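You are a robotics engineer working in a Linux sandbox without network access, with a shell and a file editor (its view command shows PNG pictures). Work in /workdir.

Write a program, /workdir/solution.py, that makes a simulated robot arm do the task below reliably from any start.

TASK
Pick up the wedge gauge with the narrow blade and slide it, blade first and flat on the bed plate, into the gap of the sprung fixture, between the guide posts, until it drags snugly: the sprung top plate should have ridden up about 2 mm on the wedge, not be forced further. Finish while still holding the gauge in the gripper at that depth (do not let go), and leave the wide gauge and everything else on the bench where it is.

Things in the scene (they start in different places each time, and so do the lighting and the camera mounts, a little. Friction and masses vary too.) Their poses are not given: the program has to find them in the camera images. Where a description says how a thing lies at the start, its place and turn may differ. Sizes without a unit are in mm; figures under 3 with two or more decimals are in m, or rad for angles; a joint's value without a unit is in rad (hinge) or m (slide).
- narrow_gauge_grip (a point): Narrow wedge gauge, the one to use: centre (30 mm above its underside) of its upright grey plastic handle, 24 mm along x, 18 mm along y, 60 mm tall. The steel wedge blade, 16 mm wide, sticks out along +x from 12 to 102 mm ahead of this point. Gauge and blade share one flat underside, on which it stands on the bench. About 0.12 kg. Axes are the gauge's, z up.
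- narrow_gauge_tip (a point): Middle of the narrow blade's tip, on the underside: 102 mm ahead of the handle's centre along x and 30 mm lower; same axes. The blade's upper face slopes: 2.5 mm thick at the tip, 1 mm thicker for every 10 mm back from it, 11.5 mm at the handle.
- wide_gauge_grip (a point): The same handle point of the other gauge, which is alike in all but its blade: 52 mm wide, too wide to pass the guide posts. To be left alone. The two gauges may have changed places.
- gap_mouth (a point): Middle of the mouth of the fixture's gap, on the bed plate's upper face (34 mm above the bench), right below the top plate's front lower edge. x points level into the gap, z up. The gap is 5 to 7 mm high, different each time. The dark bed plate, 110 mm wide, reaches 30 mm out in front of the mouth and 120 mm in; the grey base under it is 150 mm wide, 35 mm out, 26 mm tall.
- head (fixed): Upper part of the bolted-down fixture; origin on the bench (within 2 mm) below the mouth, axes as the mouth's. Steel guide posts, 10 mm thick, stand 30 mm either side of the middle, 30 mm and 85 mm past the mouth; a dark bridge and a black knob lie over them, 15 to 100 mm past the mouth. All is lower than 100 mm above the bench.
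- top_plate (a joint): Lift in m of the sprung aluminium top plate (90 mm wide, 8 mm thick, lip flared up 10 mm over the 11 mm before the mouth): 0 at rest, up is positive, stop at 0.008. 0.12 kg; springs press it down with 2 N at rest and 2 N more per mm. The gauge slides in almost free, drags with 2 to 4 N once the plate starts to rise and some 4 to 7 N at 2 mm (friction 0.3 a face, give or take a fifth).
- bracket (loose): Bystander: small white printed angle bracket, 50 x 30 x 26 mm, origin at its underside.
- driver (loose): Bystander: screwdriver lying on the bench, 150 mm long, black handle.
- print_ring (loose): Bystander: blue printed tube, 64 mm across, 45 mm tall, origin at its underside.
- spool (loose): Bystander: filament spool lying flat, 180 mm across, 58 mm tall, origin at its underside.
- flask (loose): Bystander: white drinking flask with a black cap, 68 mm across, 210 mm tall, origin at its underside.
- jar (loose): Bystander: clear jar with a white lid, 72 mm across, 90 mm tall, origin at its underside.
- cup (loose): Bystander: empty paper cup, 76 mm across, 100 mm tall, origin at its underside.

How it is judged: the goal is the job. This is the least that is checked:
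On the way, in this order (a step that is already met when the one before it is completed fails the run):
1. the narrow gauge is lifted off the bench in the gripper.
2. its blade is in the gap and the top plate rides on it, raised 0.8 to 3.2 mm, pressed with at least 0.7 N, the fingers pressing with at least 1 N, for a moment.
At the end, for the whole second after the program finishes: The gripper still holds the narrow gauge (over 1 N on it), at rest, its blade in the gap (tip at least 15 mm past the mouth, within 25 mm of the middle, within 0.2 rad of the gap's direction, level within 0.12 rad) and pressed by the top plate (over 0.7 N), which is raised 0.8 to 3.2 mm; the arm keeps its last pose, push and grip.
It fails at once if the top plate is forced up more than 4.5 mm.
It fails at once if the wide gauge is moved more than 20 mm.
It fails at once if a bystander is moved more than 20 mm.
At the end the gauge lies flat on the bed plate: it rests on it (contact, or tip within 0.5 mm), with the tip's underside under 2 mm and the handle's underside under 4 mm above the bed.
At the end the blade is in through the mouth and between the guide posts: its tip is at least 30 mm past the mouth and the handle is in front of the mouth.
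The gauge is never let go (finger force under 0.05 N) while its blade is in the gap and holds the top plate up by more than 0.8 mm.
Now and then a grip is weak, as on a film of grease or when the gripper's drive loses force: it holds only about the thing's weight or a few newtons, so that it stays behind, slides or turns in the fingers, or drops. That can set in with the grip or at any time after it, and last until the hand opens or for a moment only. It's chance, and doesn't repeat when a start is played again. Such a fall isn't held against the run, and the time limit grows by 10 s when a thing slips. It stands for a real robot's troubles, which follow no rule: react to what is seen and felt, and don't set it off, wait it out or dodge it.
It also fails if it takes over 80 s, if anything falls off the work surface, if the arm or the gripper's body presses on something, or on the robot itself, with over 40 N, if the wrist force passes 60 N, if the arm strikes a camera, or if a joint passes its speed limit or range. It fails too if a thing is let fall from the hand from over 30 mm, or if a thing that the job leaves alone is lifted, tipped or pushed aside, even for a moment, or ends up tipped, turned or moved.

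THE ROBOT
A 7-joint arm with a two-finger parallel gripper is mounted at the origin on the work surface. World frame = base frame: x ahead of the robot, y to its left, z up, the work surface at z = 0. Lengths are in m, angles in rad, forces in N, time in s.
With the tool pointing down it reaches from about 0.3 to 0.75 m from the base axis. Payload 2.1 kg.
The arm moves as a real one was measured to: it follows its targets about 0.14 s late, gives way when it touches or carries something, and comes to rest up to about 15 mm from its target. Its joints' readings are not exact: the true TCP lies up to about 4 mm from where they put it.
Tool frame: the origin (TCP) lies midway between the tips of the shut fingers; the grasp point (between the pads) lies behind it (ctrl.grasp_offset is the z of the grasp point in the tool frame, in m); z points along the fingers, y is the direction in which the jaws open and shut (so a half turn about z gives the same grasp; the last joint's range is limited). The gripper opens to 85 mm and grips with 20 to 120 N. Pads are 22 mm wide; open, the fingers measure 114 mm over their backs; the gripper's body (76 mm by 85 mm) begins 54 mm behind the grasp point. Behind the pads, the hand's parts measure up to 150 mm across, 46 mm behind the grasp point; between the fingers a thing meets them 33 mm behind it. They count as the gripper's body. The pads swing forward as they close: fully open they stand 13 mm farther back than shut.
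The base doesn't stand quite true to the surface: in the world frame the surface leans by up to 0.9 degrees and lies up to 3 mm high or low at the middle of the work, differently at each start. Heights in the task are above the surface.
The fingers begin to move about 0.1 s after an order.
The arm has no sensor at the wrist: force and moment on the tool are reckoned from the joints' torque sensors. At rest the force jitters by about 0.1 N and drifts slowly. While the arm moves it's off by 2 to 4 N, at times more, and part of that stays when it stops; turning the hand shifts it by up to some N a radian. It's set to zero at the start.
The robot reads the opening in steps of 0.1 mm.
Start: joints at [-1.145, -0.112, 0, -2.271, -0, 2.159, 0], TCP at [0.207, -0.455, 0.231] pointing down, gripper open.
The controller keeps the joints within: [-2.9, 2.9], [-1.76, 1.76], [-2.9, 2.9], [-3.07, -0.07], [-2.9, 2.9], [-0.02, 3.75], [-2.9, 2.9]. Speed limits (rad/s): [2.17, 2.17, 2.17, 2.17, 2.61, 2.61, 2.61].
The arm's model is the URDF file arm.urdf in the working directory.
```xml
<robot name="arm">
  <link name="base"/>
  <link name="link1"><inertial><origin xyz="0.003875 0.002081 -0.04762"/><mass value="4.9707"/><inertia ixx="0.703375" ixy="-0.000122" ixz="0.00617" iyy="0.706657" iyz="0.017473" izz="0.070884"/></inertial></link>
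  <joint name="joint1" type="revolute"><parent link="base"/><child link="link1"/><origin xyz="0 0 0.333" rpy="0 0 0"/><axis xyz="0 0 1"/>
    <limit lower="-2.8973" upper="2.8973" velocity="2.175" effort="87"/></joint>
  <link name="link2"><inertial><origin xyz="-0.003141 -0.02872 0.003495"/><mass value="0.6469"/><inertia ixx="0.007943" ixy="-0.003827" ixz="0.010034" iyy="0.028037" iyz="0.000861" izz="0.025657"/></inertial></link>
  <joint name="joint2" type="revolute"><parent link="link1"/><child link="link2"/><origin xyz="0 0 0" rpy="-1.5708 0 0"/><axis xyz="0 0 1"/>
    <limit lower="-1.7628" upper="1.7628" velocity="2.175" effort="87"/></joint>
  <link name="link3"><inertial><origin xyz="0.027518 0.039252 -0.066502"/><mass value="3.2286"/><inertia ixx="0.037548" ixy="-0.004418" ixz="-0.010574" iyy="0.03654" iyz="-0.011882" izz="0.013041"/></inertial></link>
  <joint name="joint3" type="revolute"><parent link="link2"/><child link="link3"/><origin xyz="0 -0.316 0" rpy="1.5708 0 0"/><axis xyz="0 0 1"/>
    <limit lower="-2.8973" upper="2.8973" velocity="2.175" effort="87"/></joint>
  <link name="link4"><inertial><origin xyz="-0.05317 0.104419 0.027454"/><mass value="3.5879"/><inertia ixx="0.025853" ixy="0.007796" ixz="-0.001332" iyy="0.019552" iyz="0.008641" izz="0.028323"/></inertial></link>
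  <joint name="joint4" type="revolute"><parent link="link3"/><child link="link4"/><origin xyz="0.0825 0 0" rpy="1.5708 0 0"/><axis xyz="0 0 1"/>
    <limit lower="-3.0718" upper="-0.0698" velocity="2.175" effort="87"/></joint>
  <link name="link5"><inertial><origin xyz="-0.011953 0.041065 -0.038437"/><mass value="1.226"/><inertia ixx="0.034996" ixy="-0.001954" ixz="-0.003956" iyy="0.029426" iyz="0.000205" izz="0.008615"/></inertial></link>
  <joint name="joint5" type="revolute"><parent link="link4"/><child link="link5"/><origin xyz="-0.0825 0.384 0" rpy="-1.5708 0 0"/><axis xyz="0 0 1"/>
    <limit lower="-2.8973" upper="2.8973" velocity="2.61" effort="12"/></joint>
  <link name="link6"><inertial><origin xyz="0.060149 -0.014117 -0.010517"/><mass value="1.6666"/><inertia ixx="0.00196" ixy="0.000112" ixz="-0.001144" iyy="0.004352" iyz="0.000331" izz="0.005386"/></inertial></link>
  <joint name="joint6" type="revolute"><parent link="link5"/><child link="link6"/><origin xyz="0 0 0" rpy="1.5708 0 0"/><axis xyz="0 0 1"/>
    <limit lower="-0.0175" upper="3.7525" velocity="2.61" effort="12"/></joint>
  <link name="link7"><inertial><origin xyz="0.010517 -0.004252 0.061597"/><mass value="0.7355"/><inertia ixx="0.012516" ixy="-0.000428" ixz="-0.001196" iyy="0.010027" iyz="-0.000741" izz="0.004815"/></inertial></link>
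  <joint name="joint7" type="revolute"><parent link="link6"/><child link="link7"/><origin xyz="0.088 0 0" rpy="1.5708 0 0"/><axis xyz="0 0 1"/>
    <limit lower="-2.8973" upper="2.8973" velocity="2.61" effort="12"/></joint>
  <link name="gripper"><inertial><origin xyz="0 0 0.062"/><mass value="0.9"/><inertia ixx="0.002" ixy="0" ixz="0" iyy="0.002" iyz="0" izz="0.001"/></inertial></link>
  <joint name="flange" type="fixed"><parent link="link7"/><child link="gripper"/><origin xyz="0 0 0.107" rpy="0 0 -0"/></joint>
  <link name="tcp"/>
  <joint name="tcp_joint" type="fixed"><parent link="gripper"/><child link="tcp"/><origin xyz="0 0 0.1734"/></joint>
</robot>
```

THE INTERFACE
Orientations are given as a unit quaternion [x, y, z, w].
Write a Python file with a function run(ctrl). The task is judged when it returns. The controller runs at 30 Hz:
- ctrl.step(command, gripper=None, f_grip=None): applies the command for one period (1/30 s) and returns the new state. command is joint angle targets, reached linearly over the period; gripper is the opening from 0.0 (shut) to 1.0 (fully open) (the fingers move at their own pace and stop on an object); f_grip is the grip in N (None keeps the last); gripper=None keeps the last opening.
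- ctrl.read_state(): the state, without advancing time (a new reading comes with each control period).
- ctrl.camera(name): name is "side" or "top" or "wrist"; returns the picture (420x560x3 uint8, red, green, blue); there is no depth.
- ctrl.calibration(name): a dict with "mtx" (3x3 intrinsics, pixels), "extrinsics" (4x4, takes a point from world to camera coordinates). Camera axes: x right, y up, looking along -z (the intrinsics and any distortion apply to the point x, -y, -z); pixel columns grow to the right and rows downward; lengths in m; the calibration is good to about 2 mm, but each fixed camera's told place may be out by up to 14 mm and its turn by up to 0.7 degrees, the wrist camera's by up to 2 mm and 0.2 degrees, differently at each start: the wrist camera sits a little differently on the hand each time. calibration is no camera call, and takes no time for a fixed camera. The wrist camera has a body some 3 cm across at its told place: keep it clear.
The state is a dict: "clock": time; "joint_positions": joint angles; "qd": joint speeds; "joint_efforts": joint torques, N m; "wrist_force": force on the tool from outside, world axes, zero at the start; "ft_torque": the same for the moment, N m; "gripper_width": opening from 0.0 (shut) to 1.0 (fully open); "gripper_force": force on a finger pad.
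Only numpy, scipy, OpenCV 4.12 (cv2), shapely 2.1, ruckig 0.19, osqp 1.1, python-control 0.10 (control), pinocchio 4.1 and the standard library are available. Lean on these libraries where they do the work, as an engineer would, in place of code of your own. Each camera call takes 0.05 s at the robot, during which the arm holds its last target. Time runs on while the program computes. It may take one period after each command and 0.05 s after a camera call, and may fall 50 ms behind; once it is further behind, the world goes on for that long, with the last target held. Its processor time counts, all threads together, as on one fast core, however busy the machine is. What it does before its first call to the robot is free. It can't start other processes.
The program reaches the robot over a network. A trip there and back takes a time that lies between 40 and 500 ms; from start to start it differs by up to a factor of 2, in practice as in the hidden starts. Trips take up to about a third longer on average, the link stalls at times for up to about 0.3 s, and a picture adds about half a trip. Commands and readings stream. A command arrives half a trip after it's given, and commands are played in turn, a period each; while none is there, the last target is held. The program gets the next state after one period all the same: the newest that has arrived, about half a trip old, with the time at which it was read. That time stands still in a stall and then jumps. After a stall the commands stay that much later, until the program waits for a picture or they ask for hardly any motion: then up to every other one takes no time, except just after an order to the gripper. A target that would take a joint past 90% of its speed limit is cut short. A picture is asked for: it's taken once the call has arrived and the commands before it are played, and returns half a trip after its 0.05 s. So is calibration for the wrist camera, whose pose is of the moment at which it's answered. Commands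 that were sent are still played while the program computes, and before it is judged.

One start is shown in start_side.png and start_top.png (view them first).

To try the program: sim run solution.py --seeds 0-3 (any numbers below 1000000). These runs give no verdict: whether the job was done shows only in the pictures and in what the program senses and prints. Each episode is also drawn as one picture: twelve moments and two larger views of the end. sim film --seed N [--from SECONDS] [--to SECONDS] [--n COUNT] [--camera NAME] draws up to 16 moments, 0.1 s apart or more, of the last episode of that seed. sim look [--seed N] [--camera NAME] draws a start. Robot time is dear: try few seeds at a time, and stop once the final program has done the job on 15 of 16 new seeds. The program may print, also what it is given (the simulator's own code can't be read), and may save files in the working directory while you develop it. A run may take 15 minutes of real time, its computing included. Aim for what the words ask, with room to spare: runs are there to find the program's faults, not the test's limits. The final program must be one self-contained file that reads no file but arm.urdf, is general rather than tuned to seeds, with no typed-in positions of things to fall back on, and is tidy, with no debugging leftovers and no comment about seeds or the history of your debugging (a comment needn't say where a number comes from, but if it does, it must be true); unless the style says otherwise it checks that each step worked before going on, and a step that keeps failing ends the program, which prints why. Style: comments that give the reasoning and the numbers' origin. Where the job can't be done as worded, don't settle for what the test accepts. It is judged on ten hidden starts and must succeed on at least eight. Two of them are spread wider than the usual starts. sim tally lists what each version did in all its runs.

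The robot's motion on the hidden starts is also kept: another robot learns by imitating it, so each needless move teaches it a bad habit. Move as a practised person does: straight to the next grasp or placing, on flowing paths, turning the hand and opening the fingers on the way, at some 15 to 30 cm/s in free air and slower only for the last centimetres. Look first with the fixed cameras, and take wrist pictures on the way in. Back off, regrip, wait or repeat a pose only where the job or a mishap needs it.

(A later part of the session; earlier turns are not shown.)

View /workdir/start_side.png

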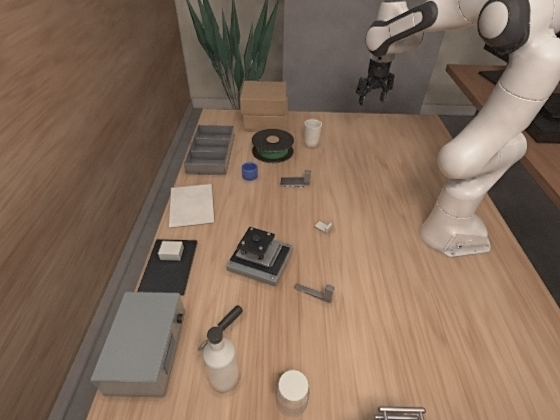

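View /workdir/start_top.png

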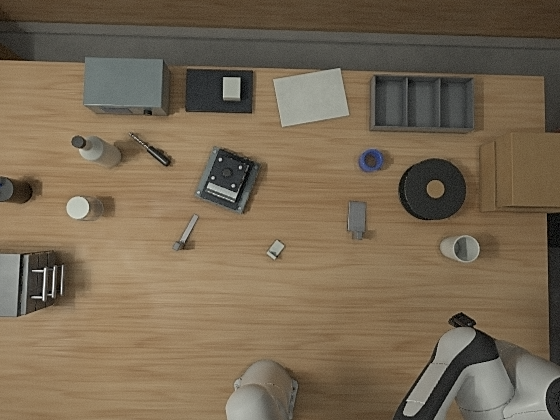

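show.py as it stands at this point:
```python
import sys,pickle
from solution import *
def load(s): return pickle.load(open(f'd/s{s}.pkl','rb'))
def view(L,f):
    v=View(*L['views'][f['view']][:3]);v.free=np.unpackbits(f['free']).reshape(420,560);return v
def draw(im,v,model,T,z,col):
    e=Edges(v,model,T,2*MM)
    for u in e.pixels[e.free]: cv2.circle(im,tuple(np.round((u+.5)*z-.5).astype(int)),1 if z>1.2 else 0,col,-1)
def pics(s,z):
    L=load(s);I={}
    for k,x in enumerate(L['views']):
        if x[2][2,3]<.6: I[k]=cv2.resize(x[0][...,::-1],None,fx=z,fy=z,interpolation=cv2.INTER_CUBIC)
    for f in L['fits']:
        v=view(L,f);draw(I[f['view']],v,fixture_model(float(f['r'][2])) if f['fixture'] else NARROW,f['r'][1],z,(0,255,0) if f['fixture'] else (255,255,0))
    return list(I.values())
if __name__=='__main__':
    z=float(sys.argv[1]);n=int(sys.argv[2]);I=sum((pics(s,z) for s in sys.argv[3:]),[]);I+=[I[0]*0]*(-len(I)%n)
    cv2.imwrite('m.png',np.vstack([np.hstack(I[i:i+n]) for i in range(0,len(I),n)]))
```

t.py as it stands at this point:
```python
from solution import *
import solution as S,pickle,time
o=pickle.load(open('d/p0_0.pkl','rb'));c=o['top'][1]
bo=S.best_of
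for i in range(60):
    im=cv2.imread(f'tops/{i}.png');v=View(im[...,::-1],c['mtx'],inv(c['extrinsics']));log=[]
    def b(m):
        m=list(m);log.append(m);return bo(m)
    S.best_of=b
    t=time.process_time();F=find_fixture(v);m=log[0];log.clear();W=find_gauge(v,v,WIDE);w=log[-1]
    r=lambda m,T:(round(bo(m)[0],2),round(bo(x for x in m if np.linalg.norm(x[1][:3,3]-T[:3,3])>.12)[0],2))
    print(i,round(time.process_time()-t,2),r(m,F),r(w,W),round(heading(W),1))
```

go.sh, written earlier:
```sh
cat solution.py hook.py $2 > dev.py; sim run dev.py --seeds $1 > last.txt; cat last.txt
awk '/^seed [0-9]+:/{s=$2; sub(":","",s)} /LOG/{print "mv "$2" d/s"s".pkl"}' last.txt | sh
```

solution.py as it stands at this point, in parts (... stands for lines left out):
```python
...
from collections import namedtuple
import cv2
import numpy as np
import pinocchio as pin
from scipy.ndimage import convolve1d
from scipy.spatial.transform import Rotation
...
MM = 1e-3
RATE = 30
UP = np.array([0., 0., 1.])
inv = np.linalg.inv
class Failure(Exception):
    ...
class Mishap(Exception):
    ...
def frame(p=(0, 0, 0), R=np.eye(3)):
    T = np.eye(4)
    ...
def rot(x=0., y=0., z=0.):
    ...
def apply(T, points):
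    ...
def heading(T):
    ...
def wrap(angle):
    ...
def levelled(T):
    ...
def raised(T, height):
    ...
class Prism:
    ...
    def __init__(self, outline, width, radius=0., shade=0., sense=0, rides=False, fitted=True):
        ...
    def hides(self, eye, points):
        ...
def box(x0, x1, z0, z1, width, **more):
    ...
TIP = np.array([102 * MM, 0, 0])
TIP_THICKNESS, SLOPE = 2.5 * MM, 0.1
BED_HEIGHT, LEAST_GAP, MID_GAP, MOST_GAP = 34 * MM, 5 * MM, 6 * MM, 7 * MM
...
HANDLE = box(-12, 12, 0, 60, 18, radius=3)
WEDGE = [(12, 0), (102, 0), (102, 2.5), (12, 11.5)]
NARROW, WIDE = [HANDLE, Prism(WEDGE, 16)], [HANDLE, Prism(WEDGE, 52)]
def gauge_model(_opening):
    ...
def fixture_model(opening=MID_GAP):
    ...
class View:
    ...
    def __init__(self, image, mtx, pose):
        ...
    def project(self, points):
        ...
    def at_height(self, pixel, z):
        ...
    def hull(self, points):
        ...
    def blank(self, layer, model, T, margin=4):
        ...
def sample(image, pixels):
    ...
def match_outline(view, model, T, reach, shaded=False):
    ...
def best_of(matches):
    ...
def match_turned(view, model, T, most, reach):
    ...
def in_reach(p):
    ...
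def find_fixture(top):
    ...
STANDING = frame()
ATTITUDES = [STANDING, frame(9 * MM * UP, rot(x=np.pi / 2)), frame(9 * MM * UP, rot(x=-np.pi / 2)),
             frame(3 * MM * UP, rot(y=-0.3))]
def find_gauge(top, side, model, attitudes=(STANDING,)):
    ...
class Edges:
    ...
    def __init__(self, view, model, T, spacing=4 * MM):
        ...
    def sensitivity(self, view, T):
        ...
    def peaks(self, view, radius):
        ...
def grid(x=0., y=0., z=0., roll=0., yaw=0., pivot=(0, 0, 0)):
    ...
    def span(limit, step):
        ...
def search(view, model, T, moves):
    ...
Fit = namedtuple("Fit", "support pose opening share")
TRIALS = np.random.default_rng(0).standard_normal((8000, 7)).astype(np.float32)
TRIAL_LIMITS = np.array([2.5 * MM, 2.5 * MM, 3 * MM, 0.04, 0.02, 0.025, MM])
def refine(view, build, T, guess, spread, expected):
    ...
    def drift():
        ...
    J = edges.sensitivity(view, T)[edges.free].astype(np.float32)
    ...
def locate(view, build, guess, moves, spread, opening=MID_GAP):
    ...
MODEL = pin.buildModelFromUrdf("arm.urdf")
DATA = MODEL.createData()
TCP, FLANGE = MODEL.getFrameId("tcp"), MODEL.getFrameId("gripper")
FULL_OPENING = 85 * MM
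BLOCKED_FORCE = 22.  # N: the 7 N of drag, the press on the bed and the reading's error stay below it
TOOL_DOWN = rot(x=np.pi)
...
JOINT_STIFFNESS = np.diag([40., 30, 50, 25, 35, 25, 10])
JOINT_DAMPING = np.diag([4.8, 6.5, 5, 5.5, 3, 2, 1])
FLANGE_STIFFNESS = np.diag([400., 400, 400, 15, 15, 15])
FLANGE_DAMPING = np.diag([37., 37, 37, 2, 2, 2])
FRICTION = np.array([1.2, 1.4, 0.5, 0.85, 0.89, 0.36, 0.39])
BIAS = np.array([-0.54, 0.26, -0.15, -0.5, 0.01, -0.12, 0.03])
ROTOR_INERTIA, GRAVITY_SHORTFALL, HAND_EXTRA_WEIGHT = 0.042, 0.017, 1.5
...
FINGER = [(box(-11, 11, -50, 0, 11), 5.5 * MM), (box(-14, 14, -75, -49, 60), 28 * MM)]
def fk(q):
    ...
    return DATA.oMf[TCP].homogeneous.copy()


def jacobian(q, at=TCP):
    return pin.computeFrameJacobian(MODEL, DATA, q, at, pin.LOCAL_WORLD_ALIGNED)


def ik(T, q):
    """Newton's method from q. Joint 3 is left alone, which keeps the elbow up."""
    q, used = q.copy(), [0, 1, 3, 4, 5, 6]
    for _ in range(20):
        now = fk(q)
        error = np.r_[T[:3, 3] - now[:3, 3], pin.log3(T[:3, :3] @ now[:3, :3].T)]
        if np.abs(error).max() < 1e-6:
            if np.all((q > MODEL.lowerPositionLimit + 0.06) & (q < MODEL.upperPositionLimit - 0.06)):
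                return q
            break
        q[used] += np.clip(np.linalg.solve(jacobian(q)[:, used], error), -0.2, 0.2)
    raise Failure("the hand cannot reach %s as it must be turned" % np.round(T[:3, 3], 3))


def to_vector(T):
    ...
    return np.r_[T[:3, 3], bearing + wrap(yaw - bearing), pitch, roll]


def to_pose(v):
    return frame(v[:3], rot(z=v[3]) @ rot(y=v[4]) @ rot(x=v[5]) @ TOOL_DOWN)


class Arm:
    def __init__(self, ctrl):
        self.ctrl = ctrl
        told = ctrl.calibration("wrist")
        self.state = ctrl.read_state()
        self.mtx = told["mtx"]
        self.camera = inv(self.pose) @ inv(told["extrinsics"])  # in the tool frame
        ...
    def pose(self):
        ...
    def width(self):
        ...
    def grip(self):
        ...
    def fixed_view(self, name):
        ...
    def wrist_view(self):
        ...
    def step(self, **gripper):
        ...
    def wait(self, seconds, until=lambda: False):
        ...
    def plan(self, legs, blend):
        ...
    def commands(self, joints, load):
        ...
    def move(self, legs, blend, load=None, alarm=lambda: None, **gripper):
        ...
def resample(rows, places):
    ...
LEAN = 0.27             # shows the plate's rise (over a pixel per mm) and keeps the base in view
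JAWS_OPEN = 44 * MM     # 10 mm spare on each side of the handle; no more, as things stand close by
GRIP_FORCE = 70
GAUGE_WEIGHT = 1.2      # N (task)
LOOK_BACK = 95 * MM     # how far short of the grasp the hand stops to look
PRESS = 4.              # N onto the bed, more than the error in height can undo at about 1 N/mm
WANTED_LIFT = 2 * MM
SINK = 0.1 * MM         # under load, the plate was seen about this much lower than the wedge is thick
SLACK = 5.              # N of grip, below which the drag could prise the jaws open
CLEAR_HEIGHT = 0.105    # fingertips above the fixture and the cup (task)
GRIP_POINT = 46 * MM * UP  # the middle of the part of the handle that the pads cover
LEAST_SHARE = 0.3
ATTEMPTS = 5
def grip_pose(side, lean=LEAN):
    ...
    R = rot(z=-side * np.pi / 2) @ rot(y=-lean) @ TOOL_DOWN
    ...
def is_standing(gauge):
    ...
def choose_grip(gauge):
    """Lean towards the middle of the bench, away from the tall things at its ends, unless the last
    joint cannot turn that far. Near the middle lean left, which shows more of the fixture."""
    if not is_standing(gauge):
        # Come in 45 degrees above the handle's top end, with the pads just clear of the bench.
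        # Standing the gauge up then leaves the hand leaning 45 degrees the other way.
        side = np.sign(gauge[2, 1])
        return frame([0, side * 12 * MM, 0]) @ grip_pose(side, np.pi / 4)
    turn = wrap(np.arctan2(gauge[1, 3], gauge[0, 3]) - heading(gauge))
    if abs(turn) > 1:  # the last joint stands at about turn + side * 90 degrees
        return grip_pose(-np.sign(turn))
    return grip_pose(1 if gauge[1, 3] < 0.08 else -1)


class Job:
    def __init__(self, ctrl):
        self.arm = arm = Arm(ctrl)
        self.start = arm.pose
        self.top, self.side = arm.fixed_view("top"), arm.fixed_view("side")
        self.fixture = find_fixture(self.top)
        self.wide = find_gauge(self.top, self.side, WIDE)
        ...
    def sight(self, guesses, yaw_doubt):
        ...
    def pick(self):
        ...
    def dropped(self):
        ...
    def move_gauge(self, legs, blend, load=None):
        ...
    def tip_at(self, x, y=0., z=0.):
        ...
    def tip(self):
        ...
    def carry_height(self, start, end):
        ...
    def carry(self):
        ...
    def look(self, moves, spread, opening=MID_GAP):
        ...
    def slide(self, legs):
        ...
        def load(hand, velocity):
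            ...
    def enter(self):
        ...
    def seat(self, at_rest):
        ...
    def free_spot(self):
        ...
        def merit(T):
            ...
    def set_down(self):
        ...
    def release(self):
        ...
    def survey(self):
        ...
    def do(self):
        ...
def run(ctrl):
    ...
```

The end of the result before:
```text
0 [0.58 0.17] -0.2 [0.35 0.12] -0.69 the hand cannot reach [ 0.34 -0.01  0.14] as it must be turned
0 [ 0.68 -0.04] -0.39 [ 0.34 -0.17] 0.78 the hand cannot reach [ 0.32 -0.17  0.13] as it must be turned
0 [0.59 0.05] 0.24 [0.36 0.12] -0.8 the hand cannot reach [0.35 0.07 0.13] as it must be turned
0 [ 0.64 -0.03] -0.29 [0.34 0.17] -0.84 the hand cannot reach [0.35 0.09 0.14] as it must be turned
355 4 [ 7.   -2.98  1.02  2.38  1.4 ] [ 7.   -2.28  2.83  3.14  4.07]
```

```bash
cd /workdir; python3 - <<'E'
s=open('solution.py').read()
def rep(a,b):
    global s
    assert a in s,a
    s=s.replace(a,b)
a=s.index("    turn = wrap(np.arctan2(gauge");b=s.index("class Job:")
s=s[:a]+'''    side = 1 if gauge[1, 3] < 0.08 else -1
    grip = grip_pose(side)
    if all(reachable(gauge @ grip @ frame([0, 0, -back])) for back in (0, LOOK_BACK)):
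        return grip
    return grip_pose(-side)


'''+s[b:]
rep('''unless the last
    joint cannot turn that far. Near''','''unless the
    joints don't allow it. Near''')
rep('''class Arm:''','''def reachable(T):
    bearing = np.arctan2(T[1, 3], T[0, 3])
    try:  # from a posture with the tool down at mid reach
        ik(T, np.array([bearing, 0.2, 0, -2.3, 0, 2.5, bearing - to_vector(T)[3]]), margin=0.12)
    except Failure:
        return False
    return True


class Arm:''')
rep("def ik(T, q):","def ik(T, q, margin=0.06):");rep("Limit + 0.06","Limit + margin");rep("Limit - 0.06","Limit - margin")
open('solution.py','w').write(s)
E
python3 kin.py
cat > st_drop.py <<'E'

# staged: open the jaws briefly at a given tick of the carry
_carry=Job.carry;_n=[0]
def _cr(j):
    _n[0]+=1
    if _n[0]>1: return _carry(j)
    a=j.arm;k=[0];old=a.step
    def st(**g):
        k[0]+=1
        if k[0]==TICK: g=dict(gripper=.4)
        if k[0]==TICK+9: g=dict(gripper=0.)
        old(**g)
    a.step=st
    _carry(j)
    while k[0]<TICK+10:a.step()
Job.carry=_cr
E
(cat st_drop.py; echo TICK=1) > a.py; sh go.sh 7 a.py; (cat st_drop.py; echo TICK=24) > a.py; sh go.sh 11 a.py; (cat st_drop.py; echo TICK=75) > a.py; sh go.sh 12 a.py
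cat > a.py <<'E'

_seat=Job.seat;_n=[0]
def _s(j,r):
    _n[0]+=1;x=_seat(j,r)
    if _n[0]==1: raise Mishap('staged')
    return x
Job.seat=_s
E
sh go.sh 13 a.py
```

```text
0 [ 0.68 -0.04] -0.39 [ 0.34 -0.17] 0.78 the hand cannot reach [ 0.35 -0.2   0.13] as it must be turned
0 [0.59 0.05] 0.24 [0.36 0.12] -0.8 the hand cannot reach [0.38 0.13 0.12] as it must be turned
0 [ 0.64 -0.03] -0.29 [0.34 0.17] -0.84 the hand cannot reach [0.37 0.15 0.13] as it must be turned
356 3 [ 7.   -2.94  1.02  2.38  1.4 ] [ 7.   -2.28  2.83  3.14  4.07]
seed 7: ran (22.75 s, 1.5 s of it while the program computed)
  peaks (forces smoothed over 0.04 s; joint_speed as a share of its limit): {'wrist_N': 8.68, 'joint_speed': 0.42}
  printed:
      G 2 share 0.70 moved [-1.8  5.3  1.5] [  4. -10.   3.] 
    Mishap: the gauge slipped out of the fingers
      G 3 share 0.69 moved [1.9 0.6 0.2] [ -3. -10.  -3.] 
      G 3 share 0.37 moved [ 3.  -6.3 -9.1] [-44. -89.  42.] 
      G 3 share 0.51 moved [  1.8  -4.3 -10.7] [-170.   17.  -79.] 
      G 3 share 0.41 moved [ 3.6  1.7 -6.3] [ -41.   18. -153.] 
      G 4 share 0.77 moved [ 1.3 -0.7  2. ] [-3.  1. -2.] 
      F 4 share 0.71 moved [ 2.3  3.9 -2.1] [-2.  0.  1.] open 6.00
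        tip [-18.3  -6.6  15.3] [-2.  3. -4.] F [-3.5 -1.5 -1.6] grip 68
      G 5 share 0.79 moved [ 0.2  0.1 -0. ] [ 1. -1. -0.] 
      F 5 share 0.57 moved [-0.   1.4 -1.1] [4. 3. 5.] open 5.46
        tip [24.8 -1.7  3.4] [-2. -4. -4.] F [-7.2 -0.2  4.5] grip 69
      G 6 share 0.72 moved [-0.   0.3 -0.3] [-2.  0. -1.] 
      F 6 share 0.45 moved [-0.5 -0.  -0.3] [ 2.  3. -1.] open 7.60
        tip [52.9 -0.3  4.2] [ -3. -10.   1.] F [-6.1 -2.1  3.4] grip 69
      G 7 share 0.75 moved [ 0.1 -0.   0. ] [-0.  0. -2.] 
      F 7 share 0.45 moved [-0.1  0.1 -0.2] [2. 2. 1.] open 7.67
        tip [52.8 -0.6  4.1] [-3. -9. -2.] F [-5.1 -1.5  4.8] grip 69
      G 8 share 0.74 moved [ 0. -0.  0.] [-0. -0. -2.] 
      F 8 share 0.46 moved [-0.   0.1 -0.1] [1. 2. 1.] open 7.65
        tip [52.8 -0.9  4.3] [ -3. -11.  -4.] F [-5.1 -1.6  5.1] grip 69
    Stopped: the blade will not seat: plate up 2.2 mm, tip 4.3 mm above the bed
    LOG d/r_f1d1be82.pkl
seed 7 drawn, picture: /workdir/pics/film_17_7.png
1 run
seed 11: ran (23.77 s, 0.94 s of it while the program computed)
  peaks (forces smoothed over 0.04 s; joint_speed as a share of its limit): {'wrist_N': 3.94, 'joint_speed': 0.7}
  printed:
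      G 2 share 0.71 moved [14.   5.5 -2.4] [ -6.  -7. -42.] 
    Mishap: the gauge slipped out of the fingers
      G 3 share 0.23 moved [-11.5 -20.3   0.5] [  -0.    5. -159.] 
      G 3 share 0.35 moved [-13.8  -3.4   1.5] [ -3.  58. -18.] 
      G 3 share 0.38 moved [-12.7  -2.1 -44.7] [-64.   8. -21.] 
      G 3 share 0.20 moved [  3.4 -17.   -3.2] [ -79.   50. -208.] 
      G 4 share 0.67 moved [  2.4   4.4 -12.7] [ 62. -72.  24.] 
    Mishap: the gauge lay on its side and has to be stood up
    Stopped: the hand cannot reach [ 0.33  -0.207  0.116] as it must be turned
    LOG d/r_f3d26a3c.pkl
seed 11 drawn, picture: /workdir/pics/film_18_11.png
1 run
seed 12: ran (32.47 s, 1.36 s of it while the program computed)
  peaks (forces smoothed over 0.04 s; joint_speed as a share of its limit): {'wrist_N': 6.75, 'joint_speed': 0.7}
  printed:
      G 2 share 0.67 moved [-1.1 -7.4  0.7] [ -6. -16.  -1.] 
    Mishap: the gauge slipped out of the fingers
      G 4 share 0.39 moved [ 0.9 -2.9  6.1] [ -5.  -3. 195.] 
      G 4 share 0.44 moved [27.5 -1.4 -9.4] [-208.  118.   34.] 
      G 4 share 0.39 moved [  3.  -11.7 -14.2] [ -21. -207.  -49.] 
      G 4 share 0.53 moved [ 8.  -4.5  4.2] [ 15. -11.  -1.] 
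      G 5 share 0.35 moved [ 3.2  0.7 -0.9] [ 0. -3.  4.] 
      G 5 share 0.56 moved [  4.    9.1 -12.6] [231. -17.  18.] 
    Mishap: the gauge has shifted in the fingers
      G 6 share 0.66 moved [ 2.9 -4.9 -1.5] [-2. -7. -8.] 
      G 7 share 0.56 moved [ 1.1  1.5 -1. ] [-10.   2.   1.] 
      F 7 share 0.66 moved [ 2.2  6.5 -4.3] [-5. -5.  1.] open 6.72
        tip [-17.2  -6.3  13.8] [-6.  8. -2.] F [ 0.6 -1.5 -0.4] grip 69
      G 8 share 0.61 moved [ 0.2  0.2 -0.3] [-4. -0.  2.] 
      F 8 share 0.66 moved [-3.  -5.2  4.2] [  1. -15.   4.] open 6.13
        tip [29.7  5.6 -1.5] [-3. 12. -2.] F [-2.1  0.6  4.9] grip 70
      G 9 share 0.59 moved [-0.   0.2 -0.2] [-2.  0.  0.] 
      F 9 share 0.64 moved [-0.1  0.3 -0.1] [ 1. -0. -1.] open 8.50
        tip [57.9  0.1 -0.8] [-1.  4. -2.] F [-2.6  2.3  1.2] grip 70
    Done: gap 6.1 mm, blade 58 mm in, top plate up 2.2 mm.
    LOG d/r_1837d3a0.pkl
seed 12 drawn, picture: /workdir/pics/film_19_12.png
1 run
seed 13: ran (30.82 s, 1.46 s of it while the program computed)
  peaks (forces smoothed over 0.04 s; joint_speed as a share of its limit): {'wrist_N': 10.61, 'joint_speed': 0.39}
  printed:
      G 2 share 0.67 moved [-20.3 -11.1  -0.3] [-3.  3. 31.] 
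      G 3 share 0.67 moved [-0.3 -0.6  2.3] [ 3. -2.  0.] 
      F 3 share 0.67 moved [3.  2.3 4. ] [-11.   5. -24.] open 6.00
        tip [-21.   -5.2   9.3] [12. -6. 23.] F [ 4.6 -1.4 -1.4] grip 69
      G 4 share 0.70 moved [ 0.1  0.1 -0. ] [ 2. -1. -1.] 
      F 4 share 0.67 moved [ 2.6  4.3 -3.6] [4. 6. 9.] open 5.88
        tip [21.9 -6.1 -0.8] [ -5.  -2. -10.] F [ 2.9 -1.4 -0.3] grip 69
      G 5 share 0.76 moved [ 0.   0.1 -0.2] [-2.  0. -2.] 
      F 5 share 0.60 moved [0.  0.  0.5] [ 3. -1.  1.] open 7.56
        tip [55.4 -1.6 -1.5] [-7. -0. -3.] F [ 2.5 -1.8  1.5] grip 69
    Mishap: staged
      G 6 share 0.71 moved [ 1.8  0.5 -0.7] [-2.  7.  6.] 
      G 7 share 0.71 moved [-0.2 -0.7  1.6] [ 5. -2. -1.] 
      F 7 share 0.66 moved [-1.5 -3.3  1.5] [-10.   5.  -4.] open 6.00
        tip [-15.8   0.8  10.8] [15. -6.  2.] F [ 4.  -0.5 -2.6] grip 69
      G 8 share 0.68 moved [ 0.1  0.1 -0. ] [ 2. -1. -0.] 
      F 8 share 0.68 moved [ 1.5  3.4 -2. ] [8. 2. 6.] open 5.99
        tip [23.3 -4.7 -0.8] [-9.  0. -7.] F [ 2.3 -1.2  1.7] grip 69
      G 9 share 0.73 moved [-0.   0.1 -0.2] [-3.  1. -2.] 
      F 9 share 0.58 moved [0.1 0.2 0. ] [ 2.  1. -1.] open 8.02
        tip [55.2 -1.2 -1. ] [-4.  1.  1.] F [ 3.5 -3.4  1.7] grip 69
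    Done: gap 6.0 mm, blade 55 mm in, top plate up 2.0 mm.
    LOG d/r_1e7c4c13.pkl
seed 13 drawn, picture: /workdir/pics/film_20_13.png
1 run
```

```bash
cd /workdir; cat > show2.py <<'E'
from show import *
def pics2(s,z):
    L=load(s);I=[]
    for k,x in enumerate(L['views']):
        if x[2][2,3]>.6:continue
        im=cv2.resize(x[0][...,::-1],None,fx=z,fy=z,interpolation=cv2.INTER_CUBIC)
        for fx in (0,1):
            fs=[f for f in L['fits'] if f['view']==k and f['fixture']==fx]
            if fs:
                f=max(fs,key=lambda f:f['r'][0]);draw(im,view(L,f),fixture_model(float(f['r'][2])) if fx else NARROW,f['r'][1],z,(0,255,0) if fx else (255,255,0))
        cv2.putText(im,f'{s}:{k}',(5,20),0,.7,(255,255,255),2);I.append(im)
    return I
z=float(sys.argv[1]);I=[]
for a in sys.argv[2:]:
    s,_,ks=a.partition(':');P=pics2(s,z);I+=[P[int(k)] for k in ks] if ks else P
I+=[I[0]*0]*(-len(I)%3)
cv2.imwrite('m.png',np.vstack([np.hstack(I[i:i+3]) for i in range(0,len(I),3)]))
E
python3 show2.py 1.21 7:234 11:12 12:2367
```

View /workdir/m.png

View /workdir/pics/film_18_11.png

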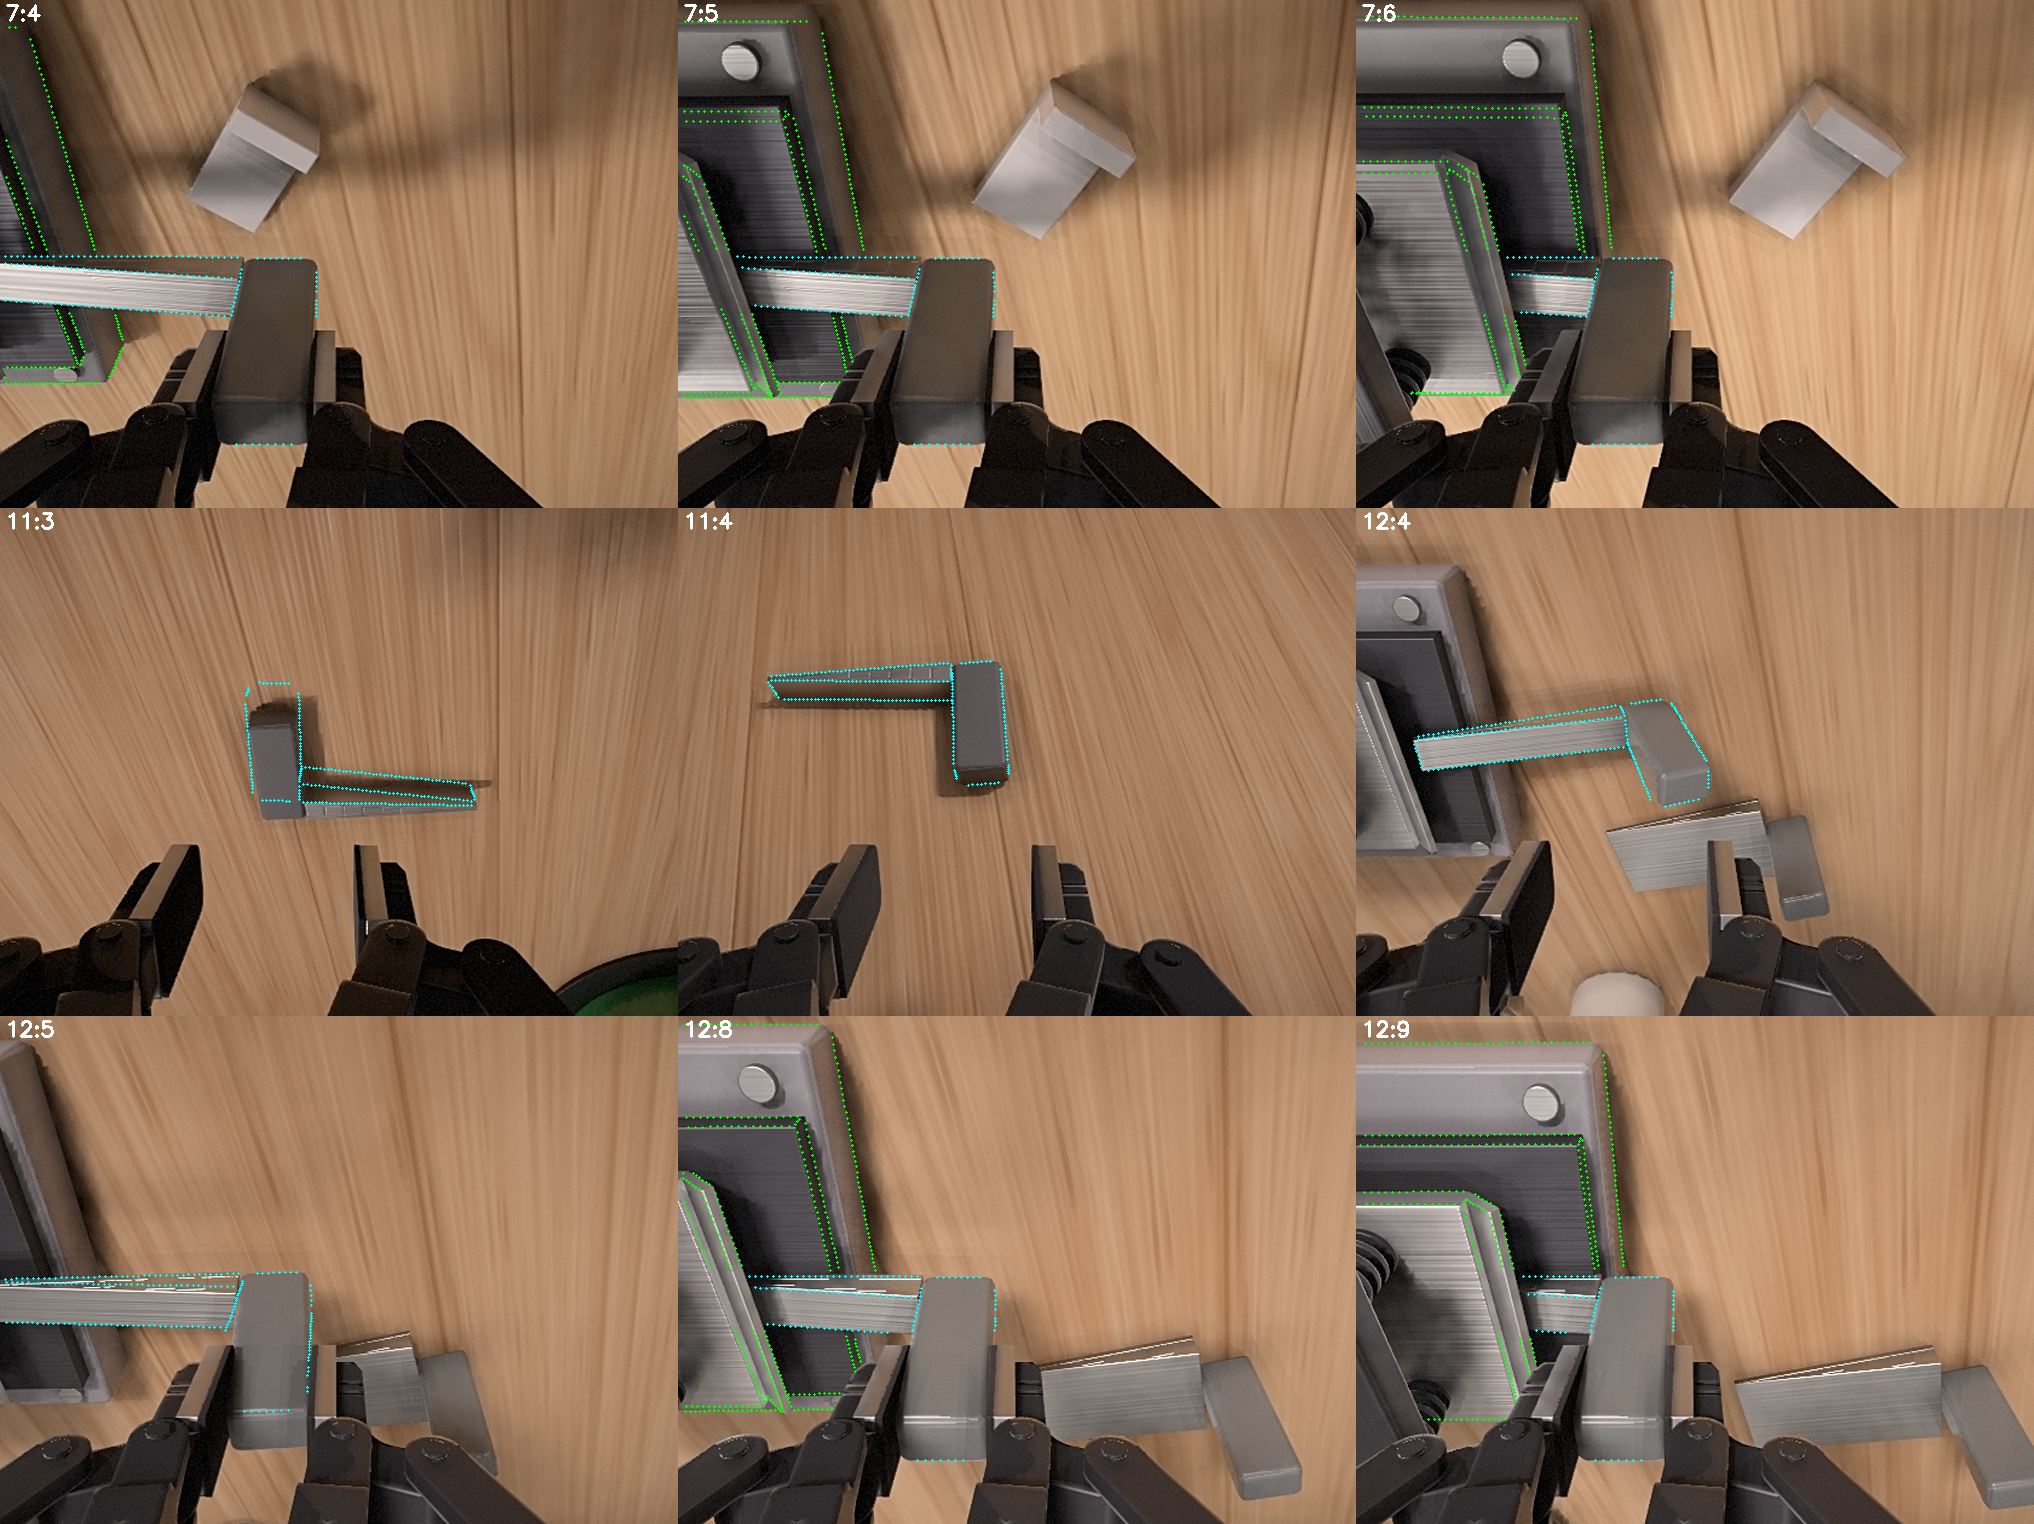

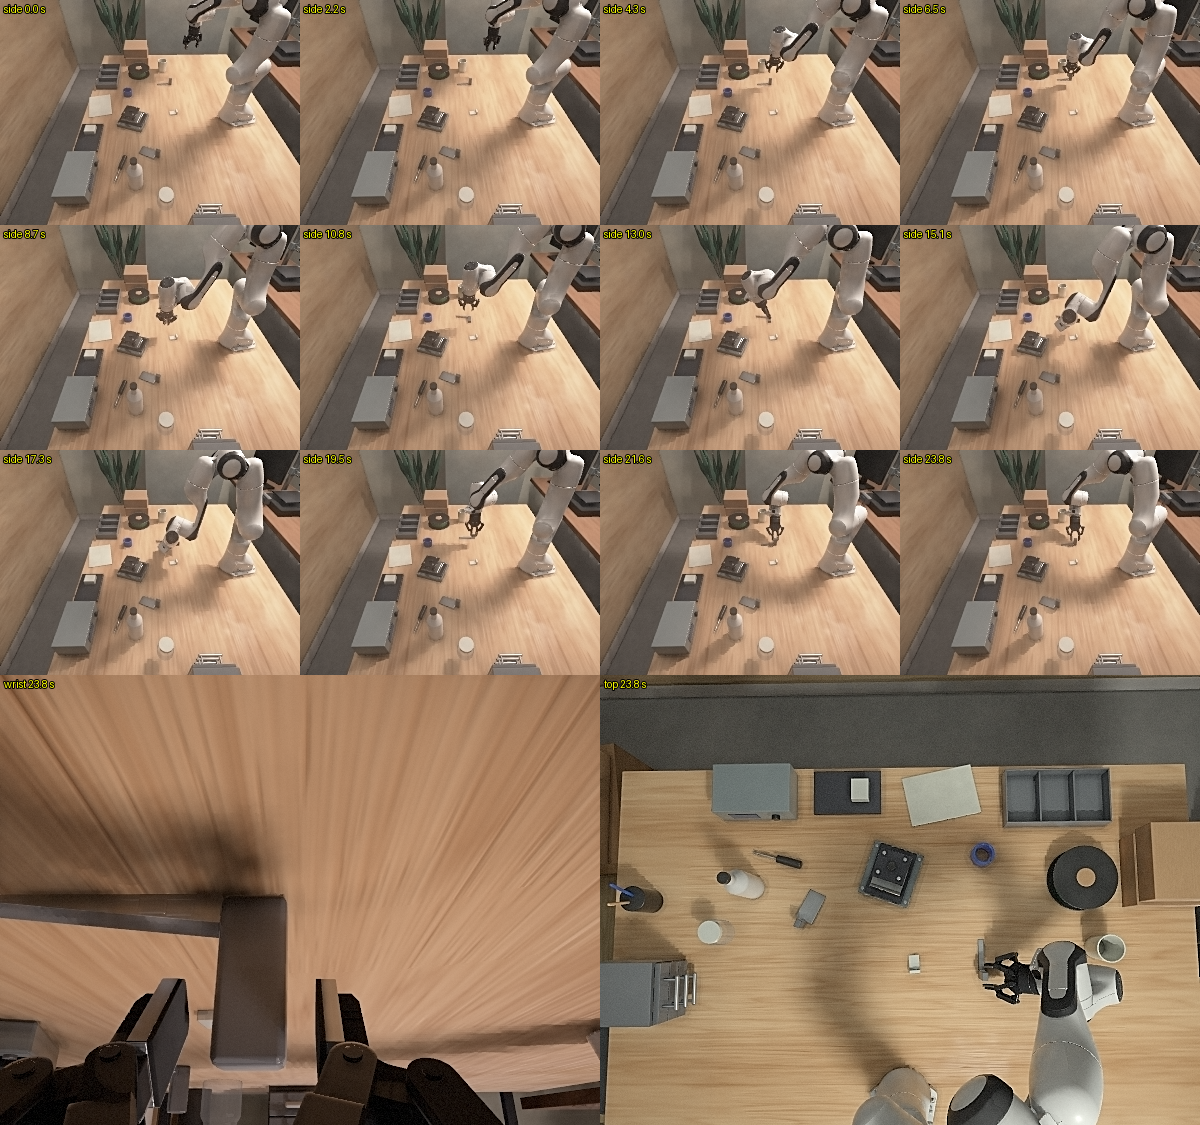

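```bash
cd /workdir; cat > t.py <<'E'
import os;os.environ['OPENBLAS_NUM_THREADS']='1'
from show import *
np.set_printoptions(precision=1,suppress=True,linewidth=200)
rng=np.random.default_rng(0)
for s,ks in (('7',(4,5,6)),('12',(7,8)),('13',(3,4)),('2',(3,)),('5',(3,))):
  L=load(s)
  for f in L['fits']:
    if not f['fixture'] or f['view'] not in ks:continue
    v=view(L,f);G=[g for g in L['fits'] if g['view']==f['view'] and not g['fixture']][-1]['r'][1];R=[]
    for i in range(40):
        T=levelled(f['guess'])@frame(rng.uniform(-1,1,3)*[.006,.01,.008])
        r=refine(v,fixture_model,T,levelled(f['guess']),np.array([.02,.02,.02,.012,.01,.05,.001]),.006 if f['view']!=6 else .0075);R.append(r)
    R.sort(key=lambda r:-r[0]);print(s,f['view'],'logged',round(float(f['r'][0]),1),f['r'][1][:3,3]*1e3);last=[]
    for r in R:
        if all(np.linalg.norm(r.pose[:3,3]-l)>.002 for l in last) and len(last)<4:
            last.append(r.pose[:3,3]);print('    %.1f %.2f'%(r[0],r[3]),r.pose[:3,3]*1e3,pin.log3(r.pose[:3,:3])*1e3,apply(inv(r.pose)@G,TIP)*1e3,round(r[2]*1e3,2))
E
python3 t.py
```

```text
7 4 logged 29.7 [520.1  51.2  32.7]
    29.9 0.72 [520.1  51.2  32.7] [  -2.4    0.7 -199.4] [-18.3  -6.7  15.3] 6.0
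    21.1 0.47 [522.   57.6  31.6] [  -3.2    1.1 -200.6] [-18.9 -13.4  16.3] 6.1
    20.5 0.55 [517.   39.1  33.7] [   9.7   -2.7 -191.9] [-17.6   6.1  14.3] 6.0
    20.3 0.45 [521.2  59.5  33.7] [   2.7   -2.5 -197.1] [-17.7 -14.9  14.4] 6.24
7 5 logged 37.9 [520.3  52.5  31.5]
    38.0 0.57 [520.3  52.5  31.5] [   5.1    3.  -193.7] [24.8 -1.7  3.5] 5.47
    37.4 0.58 [520.9  48.3  28.2] [ -12.7   13.3 -202.6] [23.3  2.5  7. ] 6.16
    37.1 0.64 [517.3  46.7  36.1] [   9.7   -8.9 -191.2] [26.7  4.5 -1.5] 4.28
    36.7 0.61 [519.3  47.8  31.6] [   7.7    2.3 -192.1] [24.9  3.   3.3] 5.47
7 6 logged 29.5 [519.9  52.6  31.3]
    36.4 0.62 [517.1  46.7  36.6] [  10.5  -10.8 -191.1] [54.5  5.8 -2.1] 7.17
    34.3 0.57 [518.8  48.2  31.3] [   2.3    5.4 -192.9] [53.1  4.1  4.1] 8.22
    32.0 0.49 [520.   52.7  30.6] [  16.    11.4 -190.3] [52.7 -0.6  5.2] 7.8
    31.1 0.50 [521.7  49.7  25.6] [  -7.8   -8.9 -195.1] [50.6  2.1  9. ] 8.83
12 7 logged 28.6 [614.5 184.5  30.1]
    29.3 0.66 [615.1 185.4  29.4] [  -9.6   -2.9 -226.5] [-17.6  -7.4  14.4] 6.94
    26.0 0.62 [614.5 177.3  27.3] [  -2.9    1.8 -222.4] [-18.9   0.8  16.5] 6.0
    23.3 0.54 [614.9 180.4  27.9] [   0.7    0.5 -221. ] [-18.6  -2.2  15.9] 6.83
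12 8 logged 43.8 [610.4 180.2  34.3]
    43.8 0.66 [610.4 180.1  34.4] [  -1.4  -15.2 -219.8] [29.8  5.7 -1.6] 6.08
    40.9 0.61 [612.1 180.8  30.6] [ -13.    -3.5 -225.6] [28.3  4.8  2.5] 6.88
    39.8 0.59 [613.1 181.3  28.2] [ -18.5    3.2 -228.2] [27.3  4.   5.2] 7.51
    39.3 0.59 [612.6 184.4  31.5] [ -10.1   -5.4 -225. ] [28.6  1.2  1.6] 6.67
13 3 logged 24.7 [616.   39.1  37.9]
    26.2 0.72 [615.2  38.7  39. ] [ -21.     5.4 -178.6] [-20.2  -4.9   8.1] 6.0
    23.5 0.56 [631.3  61.8  16.5] [  -7.8   -0.7 -168.4] [-32.2 -30.2  30.6] 6.05
    20.6 0.51 [614.5  43.1  41.3] [   2.3   -1.4 -162.9] [-18.8  -8.5   6. ] 6.0
    20.6 0.52 [630.8  54.   15.1] [  -6.3    3.5 -166.3] [-33.2 -22.4  31.9] 6.0
13 4 logged 34.6 [619.3  43.   34.2]
    35.0 0.67 [619.4  43.   34.1] [   5.7    5.8 -164.5] [21.9 -6.2 -0.6] 5.93
    30.7 0.51 [618.5  37.4  34.1] [  -4.3    6.4 -169.2] [21.9 -0.4 -0.7] 5.89
    30.6 0.51 [618.3  34.9  33.7] [  -0.5    6.3 -166.5] [21.7  2.  -0.2] 6.08
    30.0 0.60 [615.9  36.4  39.7] [  12.8   -6.1 -159.4] [24.2  0.7 -6.5] 4.39
2 3 logged 24.8 [565.4  78.2  38.5]
    29.2 0.75 [564.8  77.8  39.1] [ -21.4    5.5 -305.1] [-17.2  -6.1   8.2] 6.0
    22.1 0.52 [565.4  82.9  40.5] [   1.5    1.9 -289.7] [-16.4 -10.7   6.9] 5.92
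    20.8 0.57 [560.6  66.6  40.4] [   2.3    0.8 -287. ] [-16.5   6.4   7.1] 6.0
5 3 logged 22.6 [627.   -8.5  31.1]
    26.7 0.83 [627.8  -7.4  30.2] [  -1.4    1.6 -157.6] [-30.7  -7.3  15.5] 6.0
    19.5 0.55 [628.7   1.   30.8] [   1.5   -0.7 -155.8] [-30.3 -15.7  15. ] 6.0
    17.5 0.54 [621.9 -12.9  35.6] [  -4.     5.  -182.6] [-25.8  -1.7  10. ] 6.0
    16.2 0.31 [607.   -5.8  31.8] [  -4.7    0.6 -159.2] [-9.9 -5.7 13.9] 6.33
```

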